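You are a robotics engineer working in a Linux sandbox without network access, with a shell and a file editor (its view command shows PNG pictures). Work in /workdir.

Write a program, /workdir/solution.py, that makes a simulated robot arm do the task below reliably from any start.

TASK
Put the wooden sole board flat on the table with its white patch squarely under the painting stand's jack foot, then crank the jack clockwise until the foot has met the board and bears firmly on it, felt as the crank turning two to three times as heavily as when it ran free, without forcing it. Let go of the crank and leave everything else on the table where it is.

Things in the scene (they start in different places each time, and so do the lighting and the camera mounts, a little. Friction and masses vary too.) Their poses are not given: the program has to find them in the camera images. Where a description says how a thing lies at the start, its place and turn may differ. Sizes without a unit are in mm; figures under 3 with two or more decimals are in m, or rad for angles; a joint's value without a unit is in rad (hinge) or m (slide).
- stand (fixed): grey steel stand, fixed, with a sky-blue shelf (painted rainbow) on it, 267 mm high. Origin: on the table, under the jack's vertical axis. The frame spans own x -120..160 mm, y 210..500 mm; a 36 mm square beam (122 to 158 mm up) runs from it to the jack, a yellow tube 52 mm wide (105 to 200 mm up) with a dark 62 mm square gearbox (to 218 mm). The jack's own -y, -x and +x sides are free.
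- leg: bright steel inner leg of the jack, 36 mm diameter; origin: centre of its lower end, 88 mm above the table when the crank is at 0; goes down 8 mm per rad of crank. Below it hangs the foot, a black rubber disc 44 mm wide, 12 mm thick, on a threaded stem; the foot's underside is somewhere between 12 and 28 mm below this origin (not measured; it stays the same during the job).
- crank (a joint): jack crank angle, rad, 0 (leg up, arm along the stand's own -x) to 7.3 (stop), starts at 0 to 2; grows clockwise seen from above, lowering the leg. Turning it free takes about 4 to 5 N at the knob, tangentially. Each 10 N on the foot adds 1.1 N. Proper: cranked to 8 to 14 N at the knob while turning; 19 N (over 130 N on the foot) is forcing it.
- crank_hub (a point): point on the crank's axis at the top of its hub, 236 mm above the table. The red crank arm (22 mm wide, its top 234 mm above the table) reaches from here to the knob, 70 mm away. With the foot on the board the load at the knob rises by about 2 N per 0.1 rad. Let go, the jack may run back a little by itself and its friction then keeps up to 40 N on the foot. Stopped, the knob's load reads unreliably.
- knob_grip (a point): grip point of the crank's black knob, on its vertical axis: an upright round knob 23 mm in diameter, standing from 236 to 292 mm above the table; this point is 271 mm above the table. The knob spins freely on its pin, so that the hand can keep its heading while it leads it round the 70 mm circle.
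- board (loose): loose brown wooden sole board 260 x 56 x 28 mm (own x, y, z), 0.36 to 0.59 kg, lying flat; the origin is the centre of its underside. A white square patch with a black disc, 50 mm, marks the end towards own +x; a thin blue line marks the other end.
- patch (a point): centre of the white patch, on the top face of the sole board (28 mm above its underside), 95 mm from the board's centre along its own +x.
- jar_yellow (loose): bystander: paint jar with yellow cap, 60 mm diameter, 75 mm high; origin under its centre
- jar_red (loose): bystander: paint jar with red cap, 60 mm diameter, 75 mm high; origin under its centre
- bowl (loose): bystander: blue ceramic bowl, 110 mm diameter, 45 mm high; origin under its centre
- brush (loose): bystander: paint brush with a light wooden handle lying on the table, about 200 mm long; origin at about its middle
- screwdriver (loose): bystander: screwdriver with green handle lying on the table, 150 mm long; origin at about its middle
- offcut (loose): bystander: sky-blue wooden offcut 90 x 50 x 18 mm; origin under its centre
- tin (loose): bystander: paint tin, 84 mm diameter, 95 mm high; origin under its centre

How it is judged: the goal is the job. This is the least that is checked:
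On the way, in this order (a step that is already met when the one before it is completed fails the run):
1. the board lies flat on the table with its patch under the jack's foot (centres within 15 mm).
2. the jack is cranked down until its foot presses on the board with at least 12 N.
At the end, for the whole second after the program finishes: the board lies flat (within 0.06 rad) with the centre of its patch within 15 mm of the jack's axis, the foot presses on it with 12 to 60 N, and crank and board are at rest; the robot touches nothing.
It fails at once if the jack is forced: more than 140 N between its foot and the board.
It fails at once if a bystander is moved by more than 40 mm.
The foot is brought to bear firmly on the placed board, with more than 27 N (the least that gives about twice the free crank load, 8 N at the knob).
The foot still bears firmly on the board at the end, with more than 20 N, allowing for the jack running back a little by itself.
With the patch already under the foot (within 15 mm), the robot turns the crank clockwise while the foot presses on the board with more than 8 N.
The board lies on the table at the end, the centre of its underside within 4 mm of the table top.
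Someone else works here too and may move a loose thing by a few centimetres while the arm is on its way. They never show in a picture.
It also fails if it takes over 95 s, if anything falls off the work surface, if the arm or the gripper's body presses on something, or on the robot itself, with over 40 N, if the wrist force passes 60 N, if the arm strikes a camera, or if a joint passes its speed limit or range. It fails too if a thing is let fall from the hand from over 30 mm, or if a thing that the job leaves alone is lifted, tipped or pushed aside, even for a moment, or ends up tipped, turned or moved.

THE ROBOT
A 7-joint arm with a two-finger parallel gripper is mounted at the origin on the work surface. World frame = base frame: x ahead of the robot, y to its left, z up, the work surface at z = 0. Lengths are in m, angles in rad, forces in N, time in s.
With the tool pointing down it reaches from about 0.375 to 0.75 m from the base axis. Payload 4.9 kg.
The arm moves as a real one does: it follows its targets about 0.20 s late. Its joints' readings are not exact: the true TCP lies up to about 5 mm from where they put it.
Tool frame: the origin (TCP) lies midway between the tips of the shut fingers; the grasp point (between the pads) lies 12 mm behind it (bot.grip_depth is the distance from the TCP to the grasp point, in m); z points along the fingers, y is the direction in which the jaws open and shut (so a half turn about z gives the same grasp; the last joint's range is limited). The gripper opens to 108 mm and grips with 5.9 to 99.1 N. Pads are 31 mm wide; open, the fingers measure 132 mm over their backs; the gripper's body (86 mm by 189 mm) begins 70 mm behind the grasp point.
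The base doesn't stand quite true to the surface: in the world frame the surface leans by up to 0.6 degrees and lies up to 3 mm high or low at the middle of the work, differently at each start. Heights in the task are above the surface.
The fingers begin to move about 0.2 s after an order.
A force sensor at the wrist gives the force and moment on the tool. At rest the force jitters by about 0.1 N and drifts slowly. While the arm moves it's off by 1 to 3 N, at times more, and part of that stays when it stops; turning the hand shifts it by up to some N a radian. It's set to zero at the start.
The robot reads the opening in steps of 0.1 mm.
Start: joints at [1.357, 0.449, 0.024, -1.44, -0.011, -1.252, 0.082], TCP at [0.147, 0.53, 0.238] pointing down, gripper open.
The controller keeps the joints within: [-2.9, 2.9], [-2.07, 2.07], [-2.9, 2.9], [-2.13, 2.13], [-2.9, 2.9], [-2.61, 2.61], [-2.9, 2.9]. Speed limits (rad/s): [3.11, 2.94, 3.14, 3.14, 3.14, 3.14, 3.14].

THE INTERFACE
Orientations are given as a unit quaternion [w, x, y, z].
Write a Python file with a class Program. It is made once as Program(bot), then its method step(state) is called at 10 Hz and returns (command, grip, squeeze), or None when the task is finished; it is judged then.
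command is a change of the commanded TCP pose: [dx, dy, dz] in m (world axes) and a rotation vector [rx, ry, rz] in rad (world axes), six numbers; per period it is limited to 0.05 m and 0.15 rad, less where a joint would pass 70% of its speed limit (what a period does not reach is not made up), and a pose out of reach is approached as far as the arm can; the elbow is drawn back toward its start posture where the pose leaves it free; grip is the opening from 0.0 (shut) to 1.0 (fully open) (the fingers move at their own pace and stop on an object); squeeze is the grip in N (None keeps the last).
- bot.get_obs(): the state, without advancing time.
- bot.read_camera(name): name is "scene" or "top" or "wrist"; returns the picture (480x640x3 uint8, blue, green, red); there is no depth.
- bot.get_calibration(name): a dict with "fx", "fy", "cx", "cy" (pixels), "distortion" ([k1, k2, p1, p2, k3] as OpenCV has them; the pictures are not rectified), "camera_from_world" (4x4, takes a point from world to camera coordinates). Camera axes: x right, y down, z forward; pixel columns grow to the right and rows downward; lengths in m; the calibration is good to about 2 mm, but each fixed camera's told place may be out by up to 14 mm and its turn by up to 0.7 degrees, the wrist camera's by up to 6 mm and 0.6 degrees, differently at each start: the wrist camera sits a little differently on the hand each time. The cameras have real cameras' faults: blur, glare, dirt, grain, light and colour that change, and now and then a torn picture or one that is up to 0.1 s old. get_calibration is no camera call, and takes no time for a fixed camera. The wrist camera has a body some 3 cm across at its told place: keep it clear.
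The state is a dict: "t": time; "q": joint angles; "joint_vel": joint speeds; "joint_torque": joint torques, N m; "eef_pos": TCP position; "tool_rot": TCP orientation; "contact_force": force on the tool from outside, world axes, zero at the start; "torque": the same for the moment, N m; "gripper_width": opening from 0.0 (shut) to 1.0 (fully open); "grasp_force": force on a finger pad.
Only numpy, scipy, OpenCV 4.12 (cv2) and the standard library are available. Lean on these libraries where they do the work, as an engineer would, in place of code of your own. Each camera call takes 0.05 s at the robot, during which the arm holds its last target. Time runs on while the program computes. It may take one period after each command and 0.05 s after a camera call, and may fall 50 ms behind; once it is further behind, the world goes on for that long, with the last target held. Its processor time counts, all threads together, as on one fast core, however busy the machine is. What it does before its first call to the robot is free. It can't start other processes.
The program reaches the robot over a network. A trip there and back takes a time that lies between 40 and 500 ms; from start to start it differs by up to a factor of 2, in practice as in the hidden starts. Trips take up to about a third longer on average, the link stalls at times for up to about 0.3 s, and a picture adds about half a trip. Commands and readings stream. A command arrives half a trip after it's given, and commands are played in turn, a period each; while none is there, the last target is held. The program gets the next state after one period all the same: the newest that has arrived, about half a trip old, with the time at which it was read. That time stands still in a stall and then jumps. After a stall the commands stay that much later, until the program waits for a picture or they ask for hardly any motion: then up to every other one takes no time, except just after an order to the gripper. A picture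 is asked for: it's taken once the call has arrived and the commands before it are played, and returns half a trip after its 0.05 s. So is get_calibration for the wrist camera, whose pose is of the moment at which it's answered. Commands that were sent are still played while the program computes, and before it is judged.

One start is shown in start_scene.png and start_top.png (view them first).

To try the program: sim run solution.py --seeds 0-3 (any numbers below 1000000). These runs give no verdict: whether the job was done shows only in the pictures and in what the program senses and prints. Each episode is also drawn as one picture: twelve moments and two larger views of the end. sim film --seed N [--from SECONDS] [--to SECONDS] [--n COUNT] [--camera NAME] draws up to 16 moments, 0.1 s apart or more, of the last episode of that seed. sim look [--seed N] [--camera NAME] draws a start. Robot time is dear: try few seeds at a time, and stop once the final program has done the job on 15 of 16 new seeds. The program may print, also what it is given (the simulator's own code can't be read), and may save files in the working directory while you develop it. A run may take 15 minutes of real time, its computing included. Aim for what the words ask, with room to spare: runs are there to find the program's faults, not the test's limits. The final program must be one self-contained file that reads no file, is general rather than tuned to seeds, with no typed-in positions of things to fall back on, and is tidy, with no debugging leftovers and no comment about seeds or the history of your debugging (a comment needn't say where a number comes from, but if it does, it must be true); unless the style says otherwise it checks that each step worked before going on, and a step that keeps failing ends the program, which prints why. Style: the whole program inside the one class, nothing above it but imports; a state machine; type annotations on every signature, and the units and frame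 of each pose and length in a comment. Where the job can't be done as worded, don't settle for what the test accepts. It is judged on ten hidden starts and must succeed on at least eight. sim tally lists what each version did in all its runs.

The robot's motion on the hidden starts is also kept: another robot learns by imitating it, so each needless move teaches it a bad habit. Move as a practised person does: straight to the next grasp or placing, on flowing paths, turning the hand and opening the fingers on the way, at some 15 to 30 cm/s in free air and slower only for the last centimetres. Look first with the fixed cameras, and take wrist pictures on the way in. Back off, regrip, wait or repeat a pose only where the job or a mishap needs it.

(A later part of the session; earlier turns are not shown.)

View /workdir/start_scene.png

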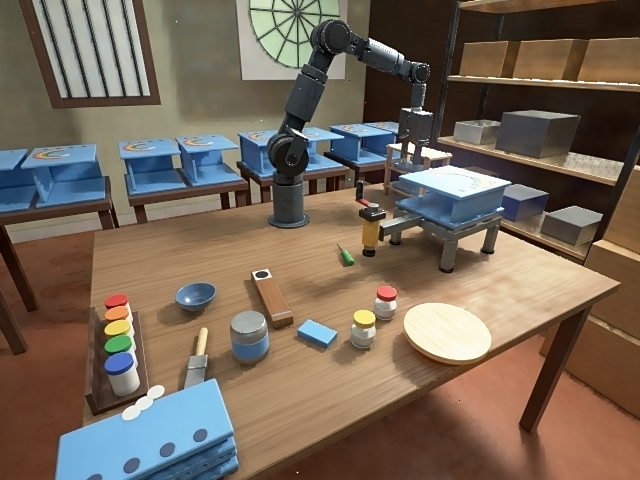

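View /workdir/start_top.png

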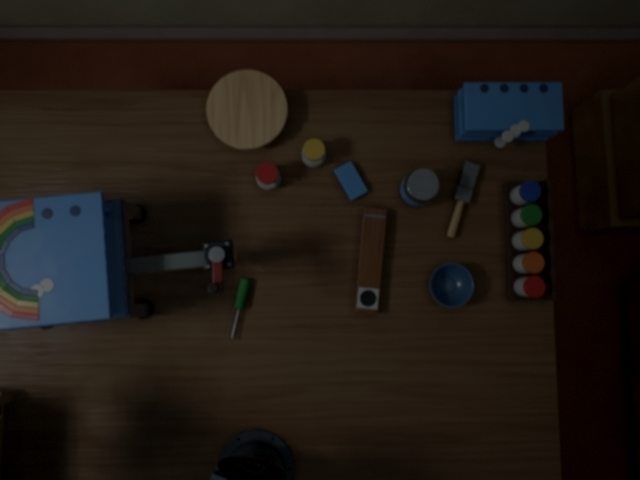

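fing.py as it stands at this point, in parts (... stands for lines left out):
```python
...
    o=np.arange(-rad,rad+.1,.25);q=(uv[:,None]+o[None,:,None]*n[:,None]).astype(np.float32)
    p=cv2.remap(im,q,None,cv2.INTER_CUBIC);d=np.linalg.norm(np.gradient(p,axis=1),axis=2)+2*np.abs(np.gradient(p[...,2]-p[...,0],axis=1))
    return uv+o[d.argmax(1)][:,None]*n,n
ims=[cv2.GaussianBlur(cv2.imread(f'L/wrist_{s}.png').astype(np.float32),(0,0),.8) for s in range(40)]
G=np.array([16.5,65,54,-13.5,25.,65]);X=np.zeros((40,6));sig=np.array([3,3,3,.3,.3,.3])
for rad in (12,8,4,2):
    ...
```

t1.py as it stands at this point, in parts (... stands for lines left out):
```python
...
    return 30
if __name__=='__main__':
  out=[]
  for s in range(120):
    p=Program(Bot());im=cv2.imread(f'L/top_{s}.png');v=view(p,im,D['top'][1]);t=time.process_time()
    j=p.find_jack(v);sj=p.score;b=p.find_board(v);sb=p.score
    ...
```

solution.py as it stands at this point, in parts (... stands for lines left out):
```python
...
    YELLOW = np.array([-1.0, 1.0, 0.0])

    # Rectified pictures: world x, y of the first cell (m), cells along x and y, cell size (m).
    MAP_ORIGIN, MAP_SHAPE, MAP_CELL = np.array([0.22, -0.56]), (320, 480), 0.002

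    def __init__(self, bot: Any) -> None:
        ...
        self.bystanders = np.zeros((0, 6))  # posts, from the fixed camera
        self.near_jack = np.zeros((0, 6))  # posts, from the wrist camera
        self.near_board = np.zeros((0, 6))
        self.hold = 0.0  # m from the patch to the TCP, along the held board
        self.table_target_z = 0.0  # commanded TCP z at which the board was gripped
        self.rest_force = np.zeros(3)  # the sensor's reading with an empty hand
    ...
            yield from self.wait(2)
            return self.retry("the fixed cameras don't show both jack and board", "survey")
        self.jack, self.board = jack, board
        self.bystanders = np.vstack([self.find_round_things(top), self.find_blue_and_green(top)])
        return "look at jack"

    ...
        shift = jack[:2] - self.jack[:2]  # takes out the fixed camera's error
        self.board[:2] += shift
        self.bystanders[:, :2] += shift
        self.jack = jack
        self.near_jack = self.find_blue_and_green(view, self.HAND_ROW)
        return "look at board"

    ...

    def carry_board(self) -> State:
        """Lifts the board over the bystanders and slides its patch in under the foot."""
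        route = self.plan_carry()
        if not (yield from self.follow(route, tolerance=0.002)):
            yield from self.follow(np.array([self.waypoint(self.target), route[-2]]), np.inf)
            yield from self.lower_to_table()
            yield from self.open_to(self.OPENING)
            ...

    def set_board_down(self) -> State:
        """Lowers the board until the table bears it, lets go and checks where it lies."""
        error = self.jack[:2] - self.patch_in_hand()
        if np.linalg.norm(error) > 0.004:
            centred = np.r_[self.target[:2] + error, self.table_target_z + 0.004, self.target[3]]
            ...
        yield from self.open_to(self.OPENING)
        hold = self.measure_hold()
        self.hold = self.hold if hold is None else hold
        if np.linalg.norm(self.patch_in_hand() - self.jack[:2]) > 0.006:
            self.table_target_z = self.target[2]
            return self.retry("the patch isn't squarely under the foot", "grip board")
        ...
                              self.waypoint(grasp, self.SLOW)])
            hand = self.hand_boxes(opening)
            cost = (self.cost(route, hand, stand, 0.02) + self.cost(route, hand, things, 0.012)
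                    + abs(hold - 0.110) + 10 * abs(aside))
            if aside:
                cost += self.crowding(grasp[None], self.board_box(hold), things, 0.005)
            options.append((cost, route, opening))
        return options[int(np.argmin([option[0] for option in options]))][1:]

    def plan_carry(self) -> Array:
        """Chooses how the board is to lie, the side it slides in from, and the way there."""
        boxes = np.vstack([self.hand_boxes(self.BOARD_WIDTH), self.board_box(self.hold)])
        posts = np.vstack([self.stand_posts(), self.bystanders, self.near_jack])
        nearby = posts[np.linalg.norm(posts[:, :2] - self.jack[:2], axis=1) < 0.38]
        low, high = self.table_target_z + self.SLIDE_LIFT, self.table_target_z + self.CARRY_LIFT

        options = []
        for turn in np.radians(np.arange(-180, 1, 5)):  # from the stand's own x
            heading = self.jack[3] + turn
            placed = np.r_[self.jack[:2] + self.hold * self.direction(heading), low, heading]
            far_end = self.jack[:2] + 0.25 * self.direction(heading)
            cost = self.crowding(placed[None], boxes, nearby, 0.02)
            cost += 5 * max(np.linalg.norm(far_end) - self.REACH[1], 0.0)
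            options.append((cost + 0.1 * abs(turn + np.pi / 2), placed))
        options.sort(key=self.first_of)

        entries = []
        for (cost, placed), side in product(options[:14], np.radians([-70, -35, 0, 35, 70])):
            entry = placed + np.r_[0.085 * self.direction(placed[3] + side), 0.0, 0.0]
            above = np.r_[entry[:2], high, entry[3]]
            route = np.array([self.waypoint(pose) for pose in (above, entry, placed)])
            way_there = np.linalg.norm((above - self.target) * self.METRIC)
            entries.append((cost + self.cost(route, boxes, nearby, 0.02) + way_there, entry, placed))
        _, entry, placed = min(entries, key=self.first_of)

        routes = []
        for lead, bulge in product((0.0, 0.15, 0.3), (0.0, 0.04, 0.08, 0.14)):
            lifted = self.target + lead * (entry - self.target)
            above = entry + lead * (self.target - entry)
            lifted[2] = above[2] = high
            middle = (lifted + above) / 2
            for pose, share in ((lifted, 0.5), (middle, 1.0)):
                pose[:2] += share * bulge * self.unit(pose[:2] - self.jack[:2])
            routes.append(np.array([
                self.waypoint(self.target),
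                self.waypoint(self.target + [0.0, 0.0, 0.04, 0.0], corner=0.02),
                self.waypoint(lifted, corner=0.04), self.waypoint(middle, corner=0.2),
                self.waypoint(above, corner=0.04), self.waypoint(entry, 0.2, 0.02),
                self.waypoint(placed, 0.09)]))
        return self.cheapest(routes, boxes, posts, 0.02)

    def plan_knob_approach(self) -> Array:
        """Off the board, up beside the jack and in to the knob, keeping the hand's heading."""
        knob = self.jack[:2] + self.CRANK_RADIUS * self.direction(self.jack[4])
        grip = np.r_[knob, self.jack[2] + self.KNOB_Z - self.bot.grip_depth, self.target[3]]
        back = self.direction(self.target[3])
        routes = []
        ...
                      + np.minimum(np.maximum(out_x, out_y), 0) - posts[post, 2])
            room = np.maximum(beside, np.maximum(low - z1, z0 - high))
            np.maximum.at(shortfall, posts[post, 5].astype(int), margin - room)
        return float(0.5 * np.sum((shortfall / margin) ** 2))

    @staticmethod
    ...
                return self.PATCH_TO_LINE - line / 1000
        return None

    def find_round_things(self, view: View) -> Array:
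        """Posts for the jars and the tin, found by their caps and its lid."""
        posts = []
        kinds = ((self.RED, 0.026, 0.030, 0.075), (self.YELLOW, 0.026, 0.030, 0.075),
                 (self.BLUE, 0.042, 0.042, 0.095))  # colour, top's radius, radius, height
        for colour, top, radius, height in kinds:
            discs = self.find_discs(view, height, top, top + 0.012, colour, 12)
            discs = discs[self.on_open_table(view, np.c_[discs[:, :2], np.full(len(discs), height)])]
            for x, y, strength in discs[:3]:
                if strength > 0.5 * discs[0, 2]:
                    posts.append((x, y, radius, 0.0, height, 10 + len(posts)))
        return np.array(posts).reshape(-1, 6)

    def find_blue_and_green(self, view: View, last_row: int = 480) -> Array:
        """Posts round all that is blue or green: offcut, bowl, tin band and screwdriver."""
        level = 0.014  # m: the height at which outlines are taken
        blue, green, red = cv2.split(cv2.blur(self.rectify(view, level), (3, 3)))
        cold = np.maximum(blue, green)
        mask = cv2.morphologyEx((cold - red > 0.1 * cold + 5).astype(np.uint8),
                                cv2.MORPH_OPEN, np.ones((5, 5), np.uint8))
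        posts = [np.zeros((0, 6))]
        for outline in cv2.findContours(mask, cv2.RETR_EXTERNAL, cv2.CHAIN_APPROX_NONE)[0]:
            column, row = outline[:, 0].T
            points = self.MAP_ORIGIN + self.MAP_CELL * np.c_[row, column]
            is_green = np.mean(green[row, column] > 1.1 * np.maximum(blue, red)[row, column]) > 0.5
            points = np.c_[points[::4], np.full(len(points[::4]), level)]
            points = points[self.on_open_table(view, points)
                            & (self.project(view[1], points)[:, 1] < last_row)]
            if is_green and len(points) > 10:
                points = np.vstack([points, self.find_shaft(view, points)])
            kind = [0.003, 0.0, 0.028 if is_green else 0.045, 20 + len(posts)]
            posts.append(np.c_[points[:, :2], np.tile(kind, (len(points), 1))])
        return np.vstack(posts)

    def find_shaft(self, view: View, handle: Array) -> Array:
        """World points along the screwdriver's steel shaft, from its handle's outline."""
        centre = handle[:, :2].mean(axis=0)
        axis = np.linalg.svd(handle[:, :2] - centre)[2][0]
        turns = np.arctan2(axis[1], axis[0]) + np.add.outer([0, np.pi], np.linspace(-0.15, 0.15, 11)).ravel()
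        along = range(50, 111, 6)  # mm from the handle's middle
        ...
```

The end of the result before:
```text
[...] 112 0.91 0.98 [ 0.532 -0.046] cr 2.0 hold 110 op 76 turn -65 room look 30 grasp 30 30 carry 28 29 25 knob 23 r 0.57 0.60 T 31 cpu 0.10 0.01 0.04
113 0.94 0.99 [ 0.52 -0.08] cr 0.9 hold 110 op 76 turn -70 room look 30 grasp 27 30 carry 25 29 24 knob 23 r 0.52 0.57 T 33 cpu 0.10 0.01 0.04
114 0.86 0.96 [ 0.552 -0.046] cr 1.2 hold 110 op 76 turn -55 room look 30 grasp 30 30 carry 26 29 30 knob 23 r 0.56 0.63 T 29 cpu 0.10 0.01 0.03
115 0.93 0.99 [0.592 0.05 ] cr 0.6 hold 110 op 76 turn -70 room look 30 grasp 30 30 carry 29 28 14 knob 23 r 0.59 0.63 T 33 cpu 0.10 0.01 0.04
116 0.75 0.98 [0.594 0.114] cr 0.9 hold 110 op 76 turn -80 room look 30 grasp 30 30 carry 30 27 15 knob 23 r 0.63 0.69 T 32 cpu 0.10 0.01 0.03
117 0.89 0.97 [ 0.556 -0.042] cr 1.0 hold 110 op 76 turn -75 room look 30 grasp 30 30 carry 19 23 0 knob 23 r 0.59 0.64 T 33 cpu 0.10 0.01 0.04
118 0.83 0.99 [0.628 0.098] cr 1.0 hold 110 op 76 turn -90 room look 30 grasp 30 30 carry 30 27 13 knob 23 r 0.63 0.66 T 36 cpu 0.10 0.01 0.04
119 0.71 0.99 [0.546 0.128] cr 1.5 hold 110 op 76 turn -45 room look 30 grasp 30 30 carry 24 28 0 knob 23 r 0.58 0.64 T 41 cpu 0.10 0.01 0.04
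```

View /workdir/m0.png

View /workdir/m2.png

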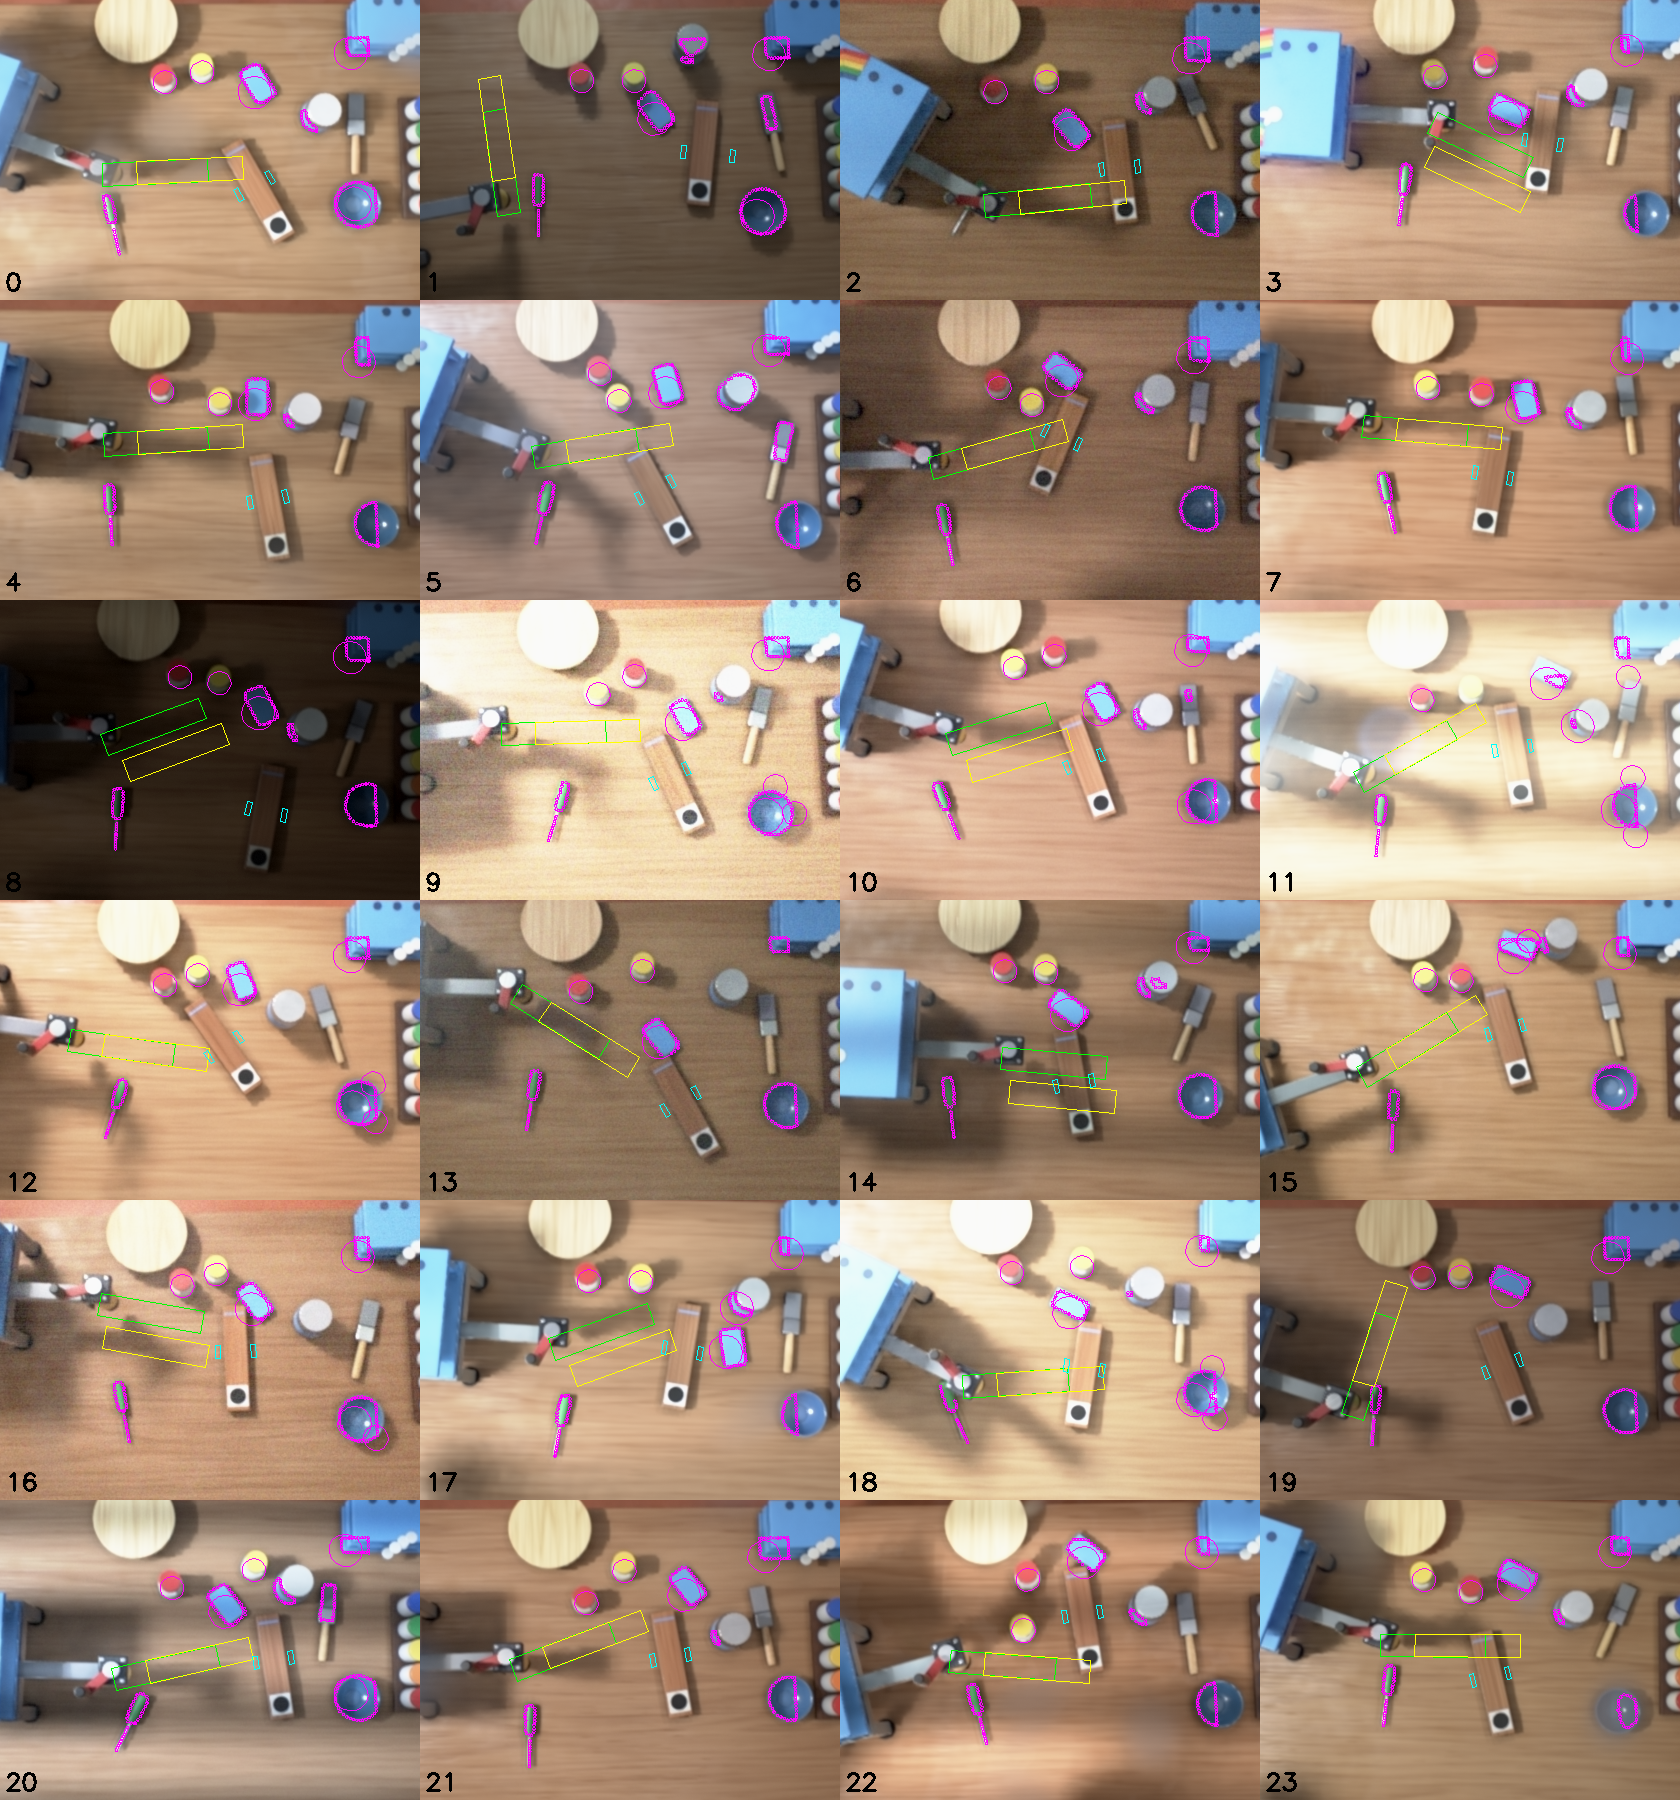

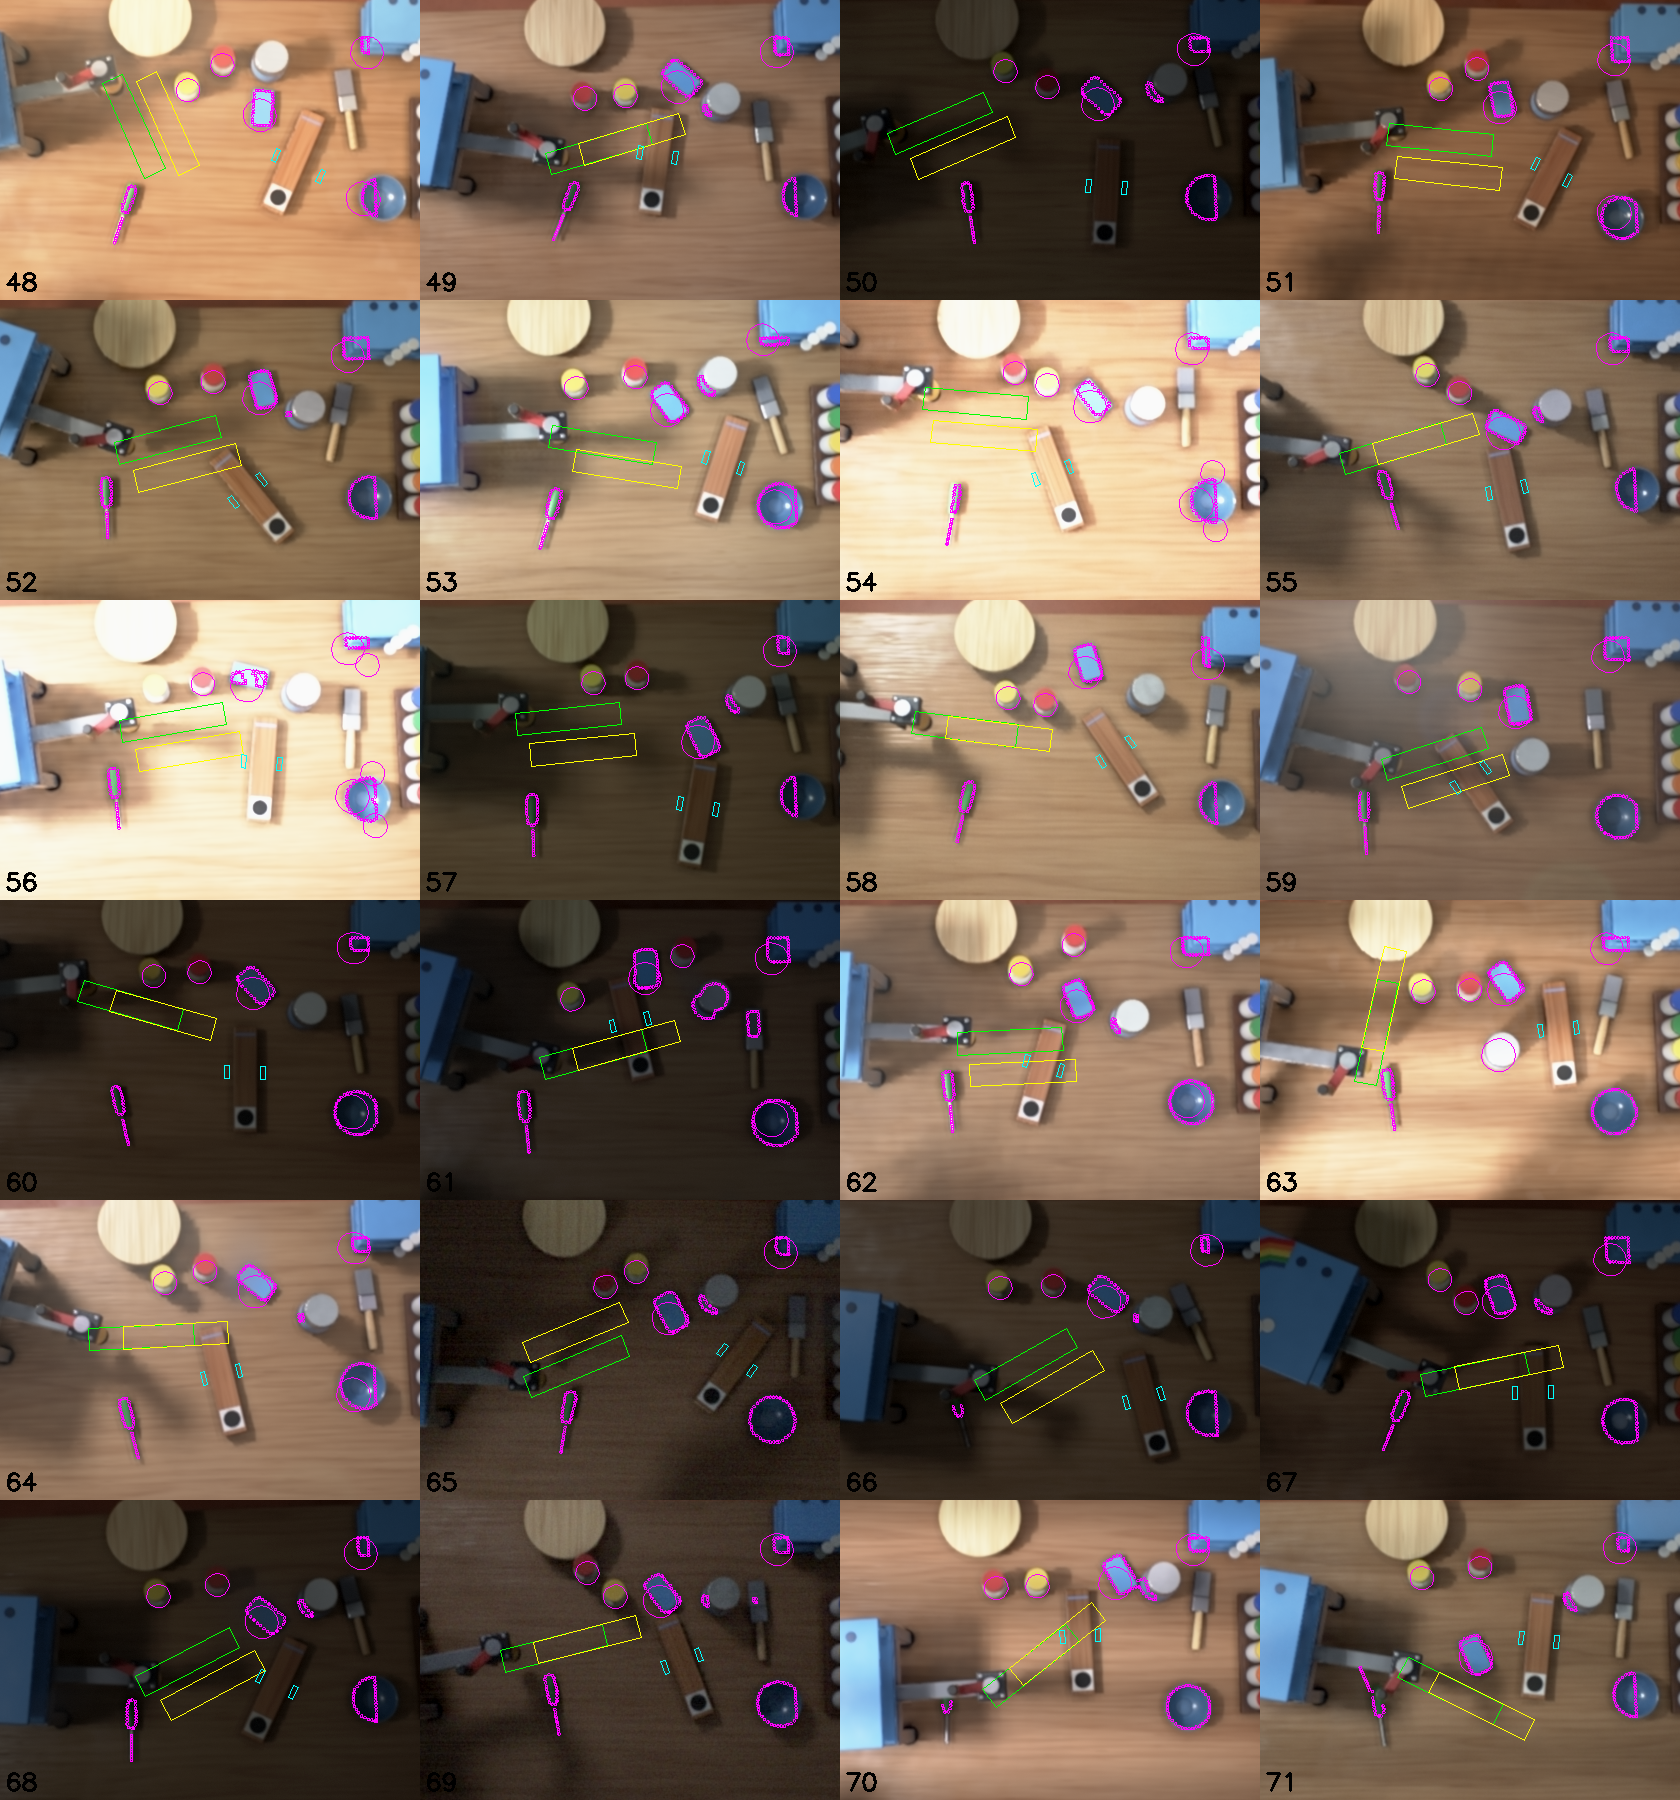

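```bash
cd /workdir; cat > ed.py <<'E'
import re
def sub(a,b,f='solution.py'):
    s=open(f).read(); assert s.count(a)==1,(s.count(a),a); open(f,'w').write(s.replace(a,b))
def method(name,new,f='solution.py'):
    s=open(f).read(); i=s.index('    def %s('%name)
    m=re.search(r'\n\n(    def |    @|    # ---)',s[i:]); j=i+m.start()+1 if m else len(s)
    open(f,'w').write(s[:i]+new.lstrip('\n')+s[j:])
E
cat > e1.py <<'E'
from ed import *
method('find_round_things','''
    def find_round_things(self, view: View) -> Array:
        """Posts for the jars and the tin, found by their caps and its lid."""
        posts = []
        circle = self.ring_edge((0, 0, 0), 1000, 24, self.BRIGHT)[:, :3]  # of radius 1
        kinds = ((self.RED, 0.026, 0.031, 0.075), (self.YELLOW, 0.026, 0.031, 0.075),
                 (self.BLUE, 0.042, 0.043, 0.095))  # colour, top's radius, radius, height
        for colour, top, radius, height in kinds:
            discs = self.find_discs(view, height, top, top + 0.012, colour, 14)
            centres = np.c_[discs[:, :2], np.full(len(discs), height)]
            for centre in centres[self.on_open_table(view, centres)]:
                inner, outer = self.sample(view, centre + np.multiply.outer([top - 0.008, top + 0.008], circle))
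                step = np.percentile(inner @ colour, 15) - np.percentile(outer @ colour, 65)
                shade = np.median(inner, axis=0)
                if step > 5 + 0.04 * shade.max() and shade @ self.BLUE < 0.2 * shade.max():
                    posts.append((*centre[:2], radius, 0.0, height, 10 + len(posts)))
        return np.array(posts).reshape(-1, 6)
''')
method('find_blue_and_green','''
    def find_blue_and_green(self, view: View, last_row: int = 480) -> Array:
        """Posts round all that is blue or green: offcut, bowl, tin band and screwdriver."""
        level = 0.014  # m: the height at which outlines are taken
        blue, green, red = cv2.split(cv2.blur(self.rectify(view, level), (3, 3)))
        is_green = green - np.maximum(red, blue) > 0.06 * green + 3
        is_blue = (blue - red > 0.1 * blue + 5) & ~is_green
        posts = [np.zeros((0, 6))]
        for mask, height in ((is_green, 0.028), (is_blue, 0.045)):
            blobs = cv2.morphologyEx(mask.astype(np.uint8), cv2.MORPH_OPEN, np.ones((4, 4), np.uint8))
            for outline in cv2.findContours(blobs, cv2.RETR_EXTERNAL, cv2.CHAIN_APPROX_NONE)[0]:
                points = self.MAP_ORIGIN + self.MAP_CELL * outline[::4, 0, ::-1]
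                points = np.c_[points, np.full(len(points), level)]
                points = points[self.project(view[1], points)[:, 1] < last_row]
                if mask is is_blue:
                    points = points[self.on_open_table(view, points)]
                elif len(points) > 14:
                    points = np.vstack([points, self.find_shaft(view, points)])
                kind = [0.002, 0.0, height, 40 + len(posts)]
                posts.append(np.c_[points[:, :2], np.tile(kind, (len(points), 1))])
        return np.vstack(posts)

    def find_bystanders(self, view: View, last_row: int = 480) -> Array:
        return np.vstack([self.find_round_things(view), self.find_blue_and_green(view, last_row)])
''')
sub("np.vstack([self.find_round_things(top), self.find_blue_and_green(top)])","self.find_bystanders(top)")
sub("self.near_jack = self.find_blue_and_green(","self.near_jack = self.find_bystanders(")
sub("return float(0.5 * np.sum((shortfall / margin) ** 2))","return float(np.sum(0.3 * (shortfall / margin) ** 2 + 1.5 * (shortfall / margin) ** 6))")
sub("+ 10 * abs(aside))","+ 35 * abs(aside))")
sub("(320, 480)","(340, 500)");sub("np.array([0.22, -0.56])","np.array([0.22, -0.60])")
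method('plan_carry','''
    def plan_carry(self) -> Array:
        """Chooses how the board is to lie, the side it slides in from, and the way there."""
        boxes = np.vstack([self.hand_boxes(self.BOARD_WIDTH), self.board_box(self.hold)])
        posts = np.vstack([self.stand_posts(), self.bystanders, self.near_jack])
        nearby = posts[np.linalg.norm(posts[:, :2] - self.jack[:2], axis=1) < 0.38]
        low, high = self.table_target_z + self.SLIDE_LIFT, self.table_target_z + self.CARRY_LIFT

        def overreach(pose: np.ndarray) -> float:
            """Penalty (m) for a far end beyond the part of the table that is mapped."""
            far_end = pose[:2] + (0.225 - self.hold) * self.direction(pose[3])
            return 30 * max(np.linalg.norm(far_end) - 0.77, 0.0)

        # The patch goes a little off centre only to spare a bystander beside the foot.
        options = []
        for turn, offset in product(np.radians(np.arange(-200, 31, 5)), ((0, 0), (0.005, 0), (0, 0.005), (0, -0.005))):
            heading = self.jack[3] + turn
            spot = self.placed(np.r_[offset, 0.0] + [self.hold, 0.0, 0.0], np.r_[self.jack[:2], low], heading)
            placed = np.r_[spot, heading]
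            cost = self.crowding(placed[None], boxes, nearby, 0.02) + overreach(placed)
            options.append((cost + 0.1 * abs(turn + np.pi / 2) + 0.8 * any(offset), placed))
        options.sort(key=self.first_of)

        entries = []
        for (cost, placed), side in product(options[:14], np.radians([-70, -35, 0, 35, 70])):
            entry = placed + np.r_[0.085 * self.direction(placed[3] + side), 0.0, 0.0]
            above = np.r_[entry[:2], high, entry[3]]
            route = np.array([self.waypoint(pose) for pose in (above, entry, placed)])
            cost += self.cost(route, boxes, nearby, 0.02) + overreach(entry)
            entries.append((cost + np.linalg.norm((above - self.target) * self.METRIC), entry, placed))
        _, entry, placed = min(entries, key=self.first_of)

        routes = []
        for lead, bulge in product((0.0, 0.15, 0.3), (0.0, 0.04, 0.08, 0.14)):
            lifted = self.target.copy()
            above = entry + lead * (self.target - entry)
            lifted[2] = above[2] = high
            middle = (lifted + above) / 2
            for pose, share in ((lifted, 0.3), (middle, 1.0)):
                pose[:2] += share * bulge * self.unit(pose[:2] - self.jack[:2])
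            routes.append(np.array([
                self.waypoint(self.target), self.waypoint(lifted, corner=0.045),
                self.waypoint(middle, corner=0.2), self.waypoint(above, corner=0.045),
                self.waypoint(entry, 0.2, 0.02), self.waypoint(placed, 0.09)]))
        return self.cheapest(routes, boxes, posts, 0.02)
''')
sub("""        route = self.plan_carry()
""","""        route = self.plan_carry()
        self.aim = route[-1, :2] - self.hold * self.direction(route[-1, 3])
""")
sub("error = self.jack[:2] - self.patch_in_hand()","error = self.aim - self.patch_in_hand()")
sub("self.patch_in_hand() - self.jack[:2]) > 0.006","self.patch_in_hand() - self.aim) > 0.005")
sub("        self.hold = 0.0 ","        self.aim = np.zeros(2)  # x, y where the patch is to lie\n        self.hold = 0.0 ")
sub("        self.jack = jack\n        self.near_jack","        self.jack, self.aim = jack, jack[:2].copy()\n        self.near_jack")
E
python3 e1.py; sed -i 's/for s in range(120):/for s in range(120):/' t1.py; OMP_NUM_THREADS=1 python3 t1.py > t1.log; awk '{print}' t1.log | python3 -c "
import sys,re
for l in sys.stdin:
    m=re.search(r'op (\d+).*grasp (\d+) (\d+) carry (\d+) (\d+) (\d+) knob (\d+)',l)
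    if not m or int(m[1])>80 or min(map(int,m.groups()[1:]))<10: print(l,end='')"
cat > t2.py <<'E'
from t1 import *
X=[]
for s in range(40):
    p=Program(Bot());cal=D['wrist'][1];p.wrist_calibration=cal;told=p.tool_from_camera=np.linalg.inv(cal['camera_from_world']@p.world_from_tool(D['st']))
    t=time.process_time();p.calibrate_wrist(view(p,cv2.imread(f'L/wrist_{s}.png'),cal));t=time.process_time()-t
    from scipy.spatial.transform import Rotation as R
    X.append(np.r_[1000*(p.tool_from_camera-told)[:3,3],np.degrees(R.from_matrix(p.tool_from_camera[:3,:3]@told[:3,:3].T).as_rotvec())])
X=np.array(X);print(t,X.mean(0),X.std(0),abs(X).max(0),(X[:,0]==0).sum())
for k in (0,1):
    log,pics=pickle.load(open(f'd/look_{k}.pkl','rb'))
    p=Program(Bot());p.wrist_calibration=pics[0][2];told=np.linalg.inv(pics[0][2]['camera_from_world']@p.world_from_tool(pics[0][3]))
    top=view(p,*pics[2][1:3]);j=p.find_jack(top);b=p.find_board(top);print(j,b)
    for i in (0,3,4,5,7):
        p.tool_from_camera=told;p.calibrate_wrist(view(p,*pics[i][1:3]));print(i,1000*(p.tool_from_camera-told)[:3,3],np.degrees(R.from_matrix(p.tool_from_camera[:3,:3]@told[:3,:3].T).as_rotvec()))
    V=lambda i:(view(p,*pics[i][1:3])[0],p.lens(pics[0][2])@np.linalg.inv(p.world_from_tool(pics[i][3])@p.tool_from_camera)[:3])
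    np.set_printoptions(precision=4)
    for i in(3,4): t=time.process_time();print(p.find_jack(V(i),j),p.score,p.share,time.process_time()-t)
    for i in(4,5): t=time.process_time();print(p.find_board(V(i),b),p.score,p.share,time.process_time()-t)
E
OMP_NUM_THREADS=1 python3 t2.py
```

View /workdir/m2.png

```text
13 0.92 0.98 [0.704 0.094] cr 0.1 hold 110 op 76 turn -120 room look 30 grasp 30 30 carry 24 27 7 knob 23 r 0.53 0.64 T 45 cpu 0.11 0.01 0.07
19 0.92 0.99 [0.452 0.12 ] cr 0.6 hold 110 op 76 turn 15 room look 30 grasp 30 3 carry 19 24 5 knob 19 r 0.57 0.66 T 38 cpu 0.11 0.01 0.06
21 0.77 0.99 [0.544 0.096] cr 1.3 hold 110 op 76 turn -70 room look 30 grasp 30 3 carry 29 28 25 knob 23 r 0.58 0.62 T 34 cpu 0.11 0.01 0.06
24 0.81 0.99 [0.664 0.092] cr 1.1 hold 110 op 76 turn -90 room look 30 grasp 30 3 carry 30 28 21 knob 23 r 0.65 0.69 T 38 cpu 0.11 0.01 0.06
31 0.80 0.99 [0.54 0.04] cr 1.3 hold 120 op 76 turn -65 room look 30 grasp 30 8 carry 30 27 8 knob 23 r 0.58 0.69 T 36 cpu 0.12 0.01 0.06
36 0.68 0.99 [0.558 0.108] cr 1.4 hold 110 op 76 turn -65 room look 30 grasp 30 3 carry 28 27 15 knob 23 r 0.59 0.67 T 31 cpu 0.12 0.01 0.06
59 0.92 0.97 [0.542 0.02 ] cr 0.4 hold 110 op 76 turn -65 room look 30 grasp 30 3 carry 28 29 9 knob 23 r 0.50 0.56 T 38 cpu 0.11 0.01 0.06
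63 0.86 0.98 [0.534 0.092] cr 0.3 hold 110 op 76 turn -5 room look 30 grasp 30 16 carry 12 15 5 knob 23 r 0.64 0.74 T 40 cpu 0.12 0.01 0.07
86 0.89 0.99 [ 0.624 -0.074] cr 1.5 hold 110 op 76 turn -85 room look 30 grasp 30 3 carry 30 29 22 knob 23 r 0.63 0.70 T 31 cpu 0.12 0.01 0.07
90 0.65 0.98 [0.568 0.2  ] cr 1.4 hold 110 op 76 turn -80 room look 30 grasp 30 3 carry 24 28 20 knob 23 r 0.59 0.71 T 38 cpu 0.12 0.01 0.06
107 0.93 0.99 [0.578 0.1  ] cr 0.9 hold 110 op 76 turn -95 room look 30 grasp 30 30 carry 24 28 5 knob 23 r 0.58 0.61 T 38 cpu 0.11 0.01 0.07
116 0.75 0.98 [0.594 0.114] cr 0.9 hold 110 op 76 turn -80 room look 30 grasp 30 3 carry 30 27 30 knob 23 r 0.63 0.69 T 34 cpu 0.10 0.01 0.06
0.04798392799999984 [-0.06   0.737 -0.085 -0.098  0.007 -0.115] [2.715 2.11  2.246 0.144 0.202 0.197] [5.919 6.252 5.039 0.391 0.543 0.501] 0
[ 0.606 -0.074  0.    -0.052  2.932] [ 0.482 -0.306  0.    -0.131]
0 [-0.861  0.659  1.564] [-0.082 -0.018 -0.048]
3 [-0.96   0.721  1.283] [-0.184  0.079  0.112]
4 [-0.884  0.683  1.204] [-0.19   0.065  0.1  ]
5 [-0.895  0.834  1.59 ] [-0.217  0.056  0.208]
7 [-1.073  0.682  1.638] [-0.253  0.111  0.195]
[ 0.6089 -0.0729 -0.0031 -0.0582  2.8831] 0.8801671392364403 0.84375 0.036591593000000255
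[ 0.6067 -0.0694 -0.0043 -0.0551  2.9241] 0.8833582463175673 0.8125 0.04124799499999998
[ 0.4789 -0.2982 -0.0036 -0.1349] 0.935506331515576 0.9342105263157895 0.0409486440000002
[ 0.4552 -0.2907 -0.0042 -0.1301] 0.9937161932439821 1.0 0.035187752999999766
[0.448  0.172  0.     0.1571 2.7227] [ 0.462  -0.3     0.     -0.1309]
0 [1.8429 3.7398 0.0934] [-0.3249 -0.0222 -0.1477]
3 [ 1.3685  4.5036 -0.3392] [-0.2814  0.1595  0.1229]
4 [ 1.5058  4.545  -0.4518] [-0.2624  0.1218  0.1258]
5 [ 1.3981  4.6948 -0.2532] [-0.273   0.1673  0.1679]
7 [ 1.473   4.2324 -0.6062] [-0.4437  0.1799  0.1643]
[ 0.4628  0.1485 -0.0011  0.1508  2.7727] 0.8935082243521998 0.8671875 0.03695575600000023
[ 0.4601  0.1536 -0.0012  0.1587  2.7841] 0.8863499255741968 0.90625 0.04719421800000001
[ 0.4712 -0.3305 -0.0009 -0.1331] 0.9943456529253728 0.881578947368421 0.04030248599999986
[ 0.4699 -0.3248  0.0007 -0.1393] 0.9993807763336116 0.9078947368421053 0.042099357000000115
```

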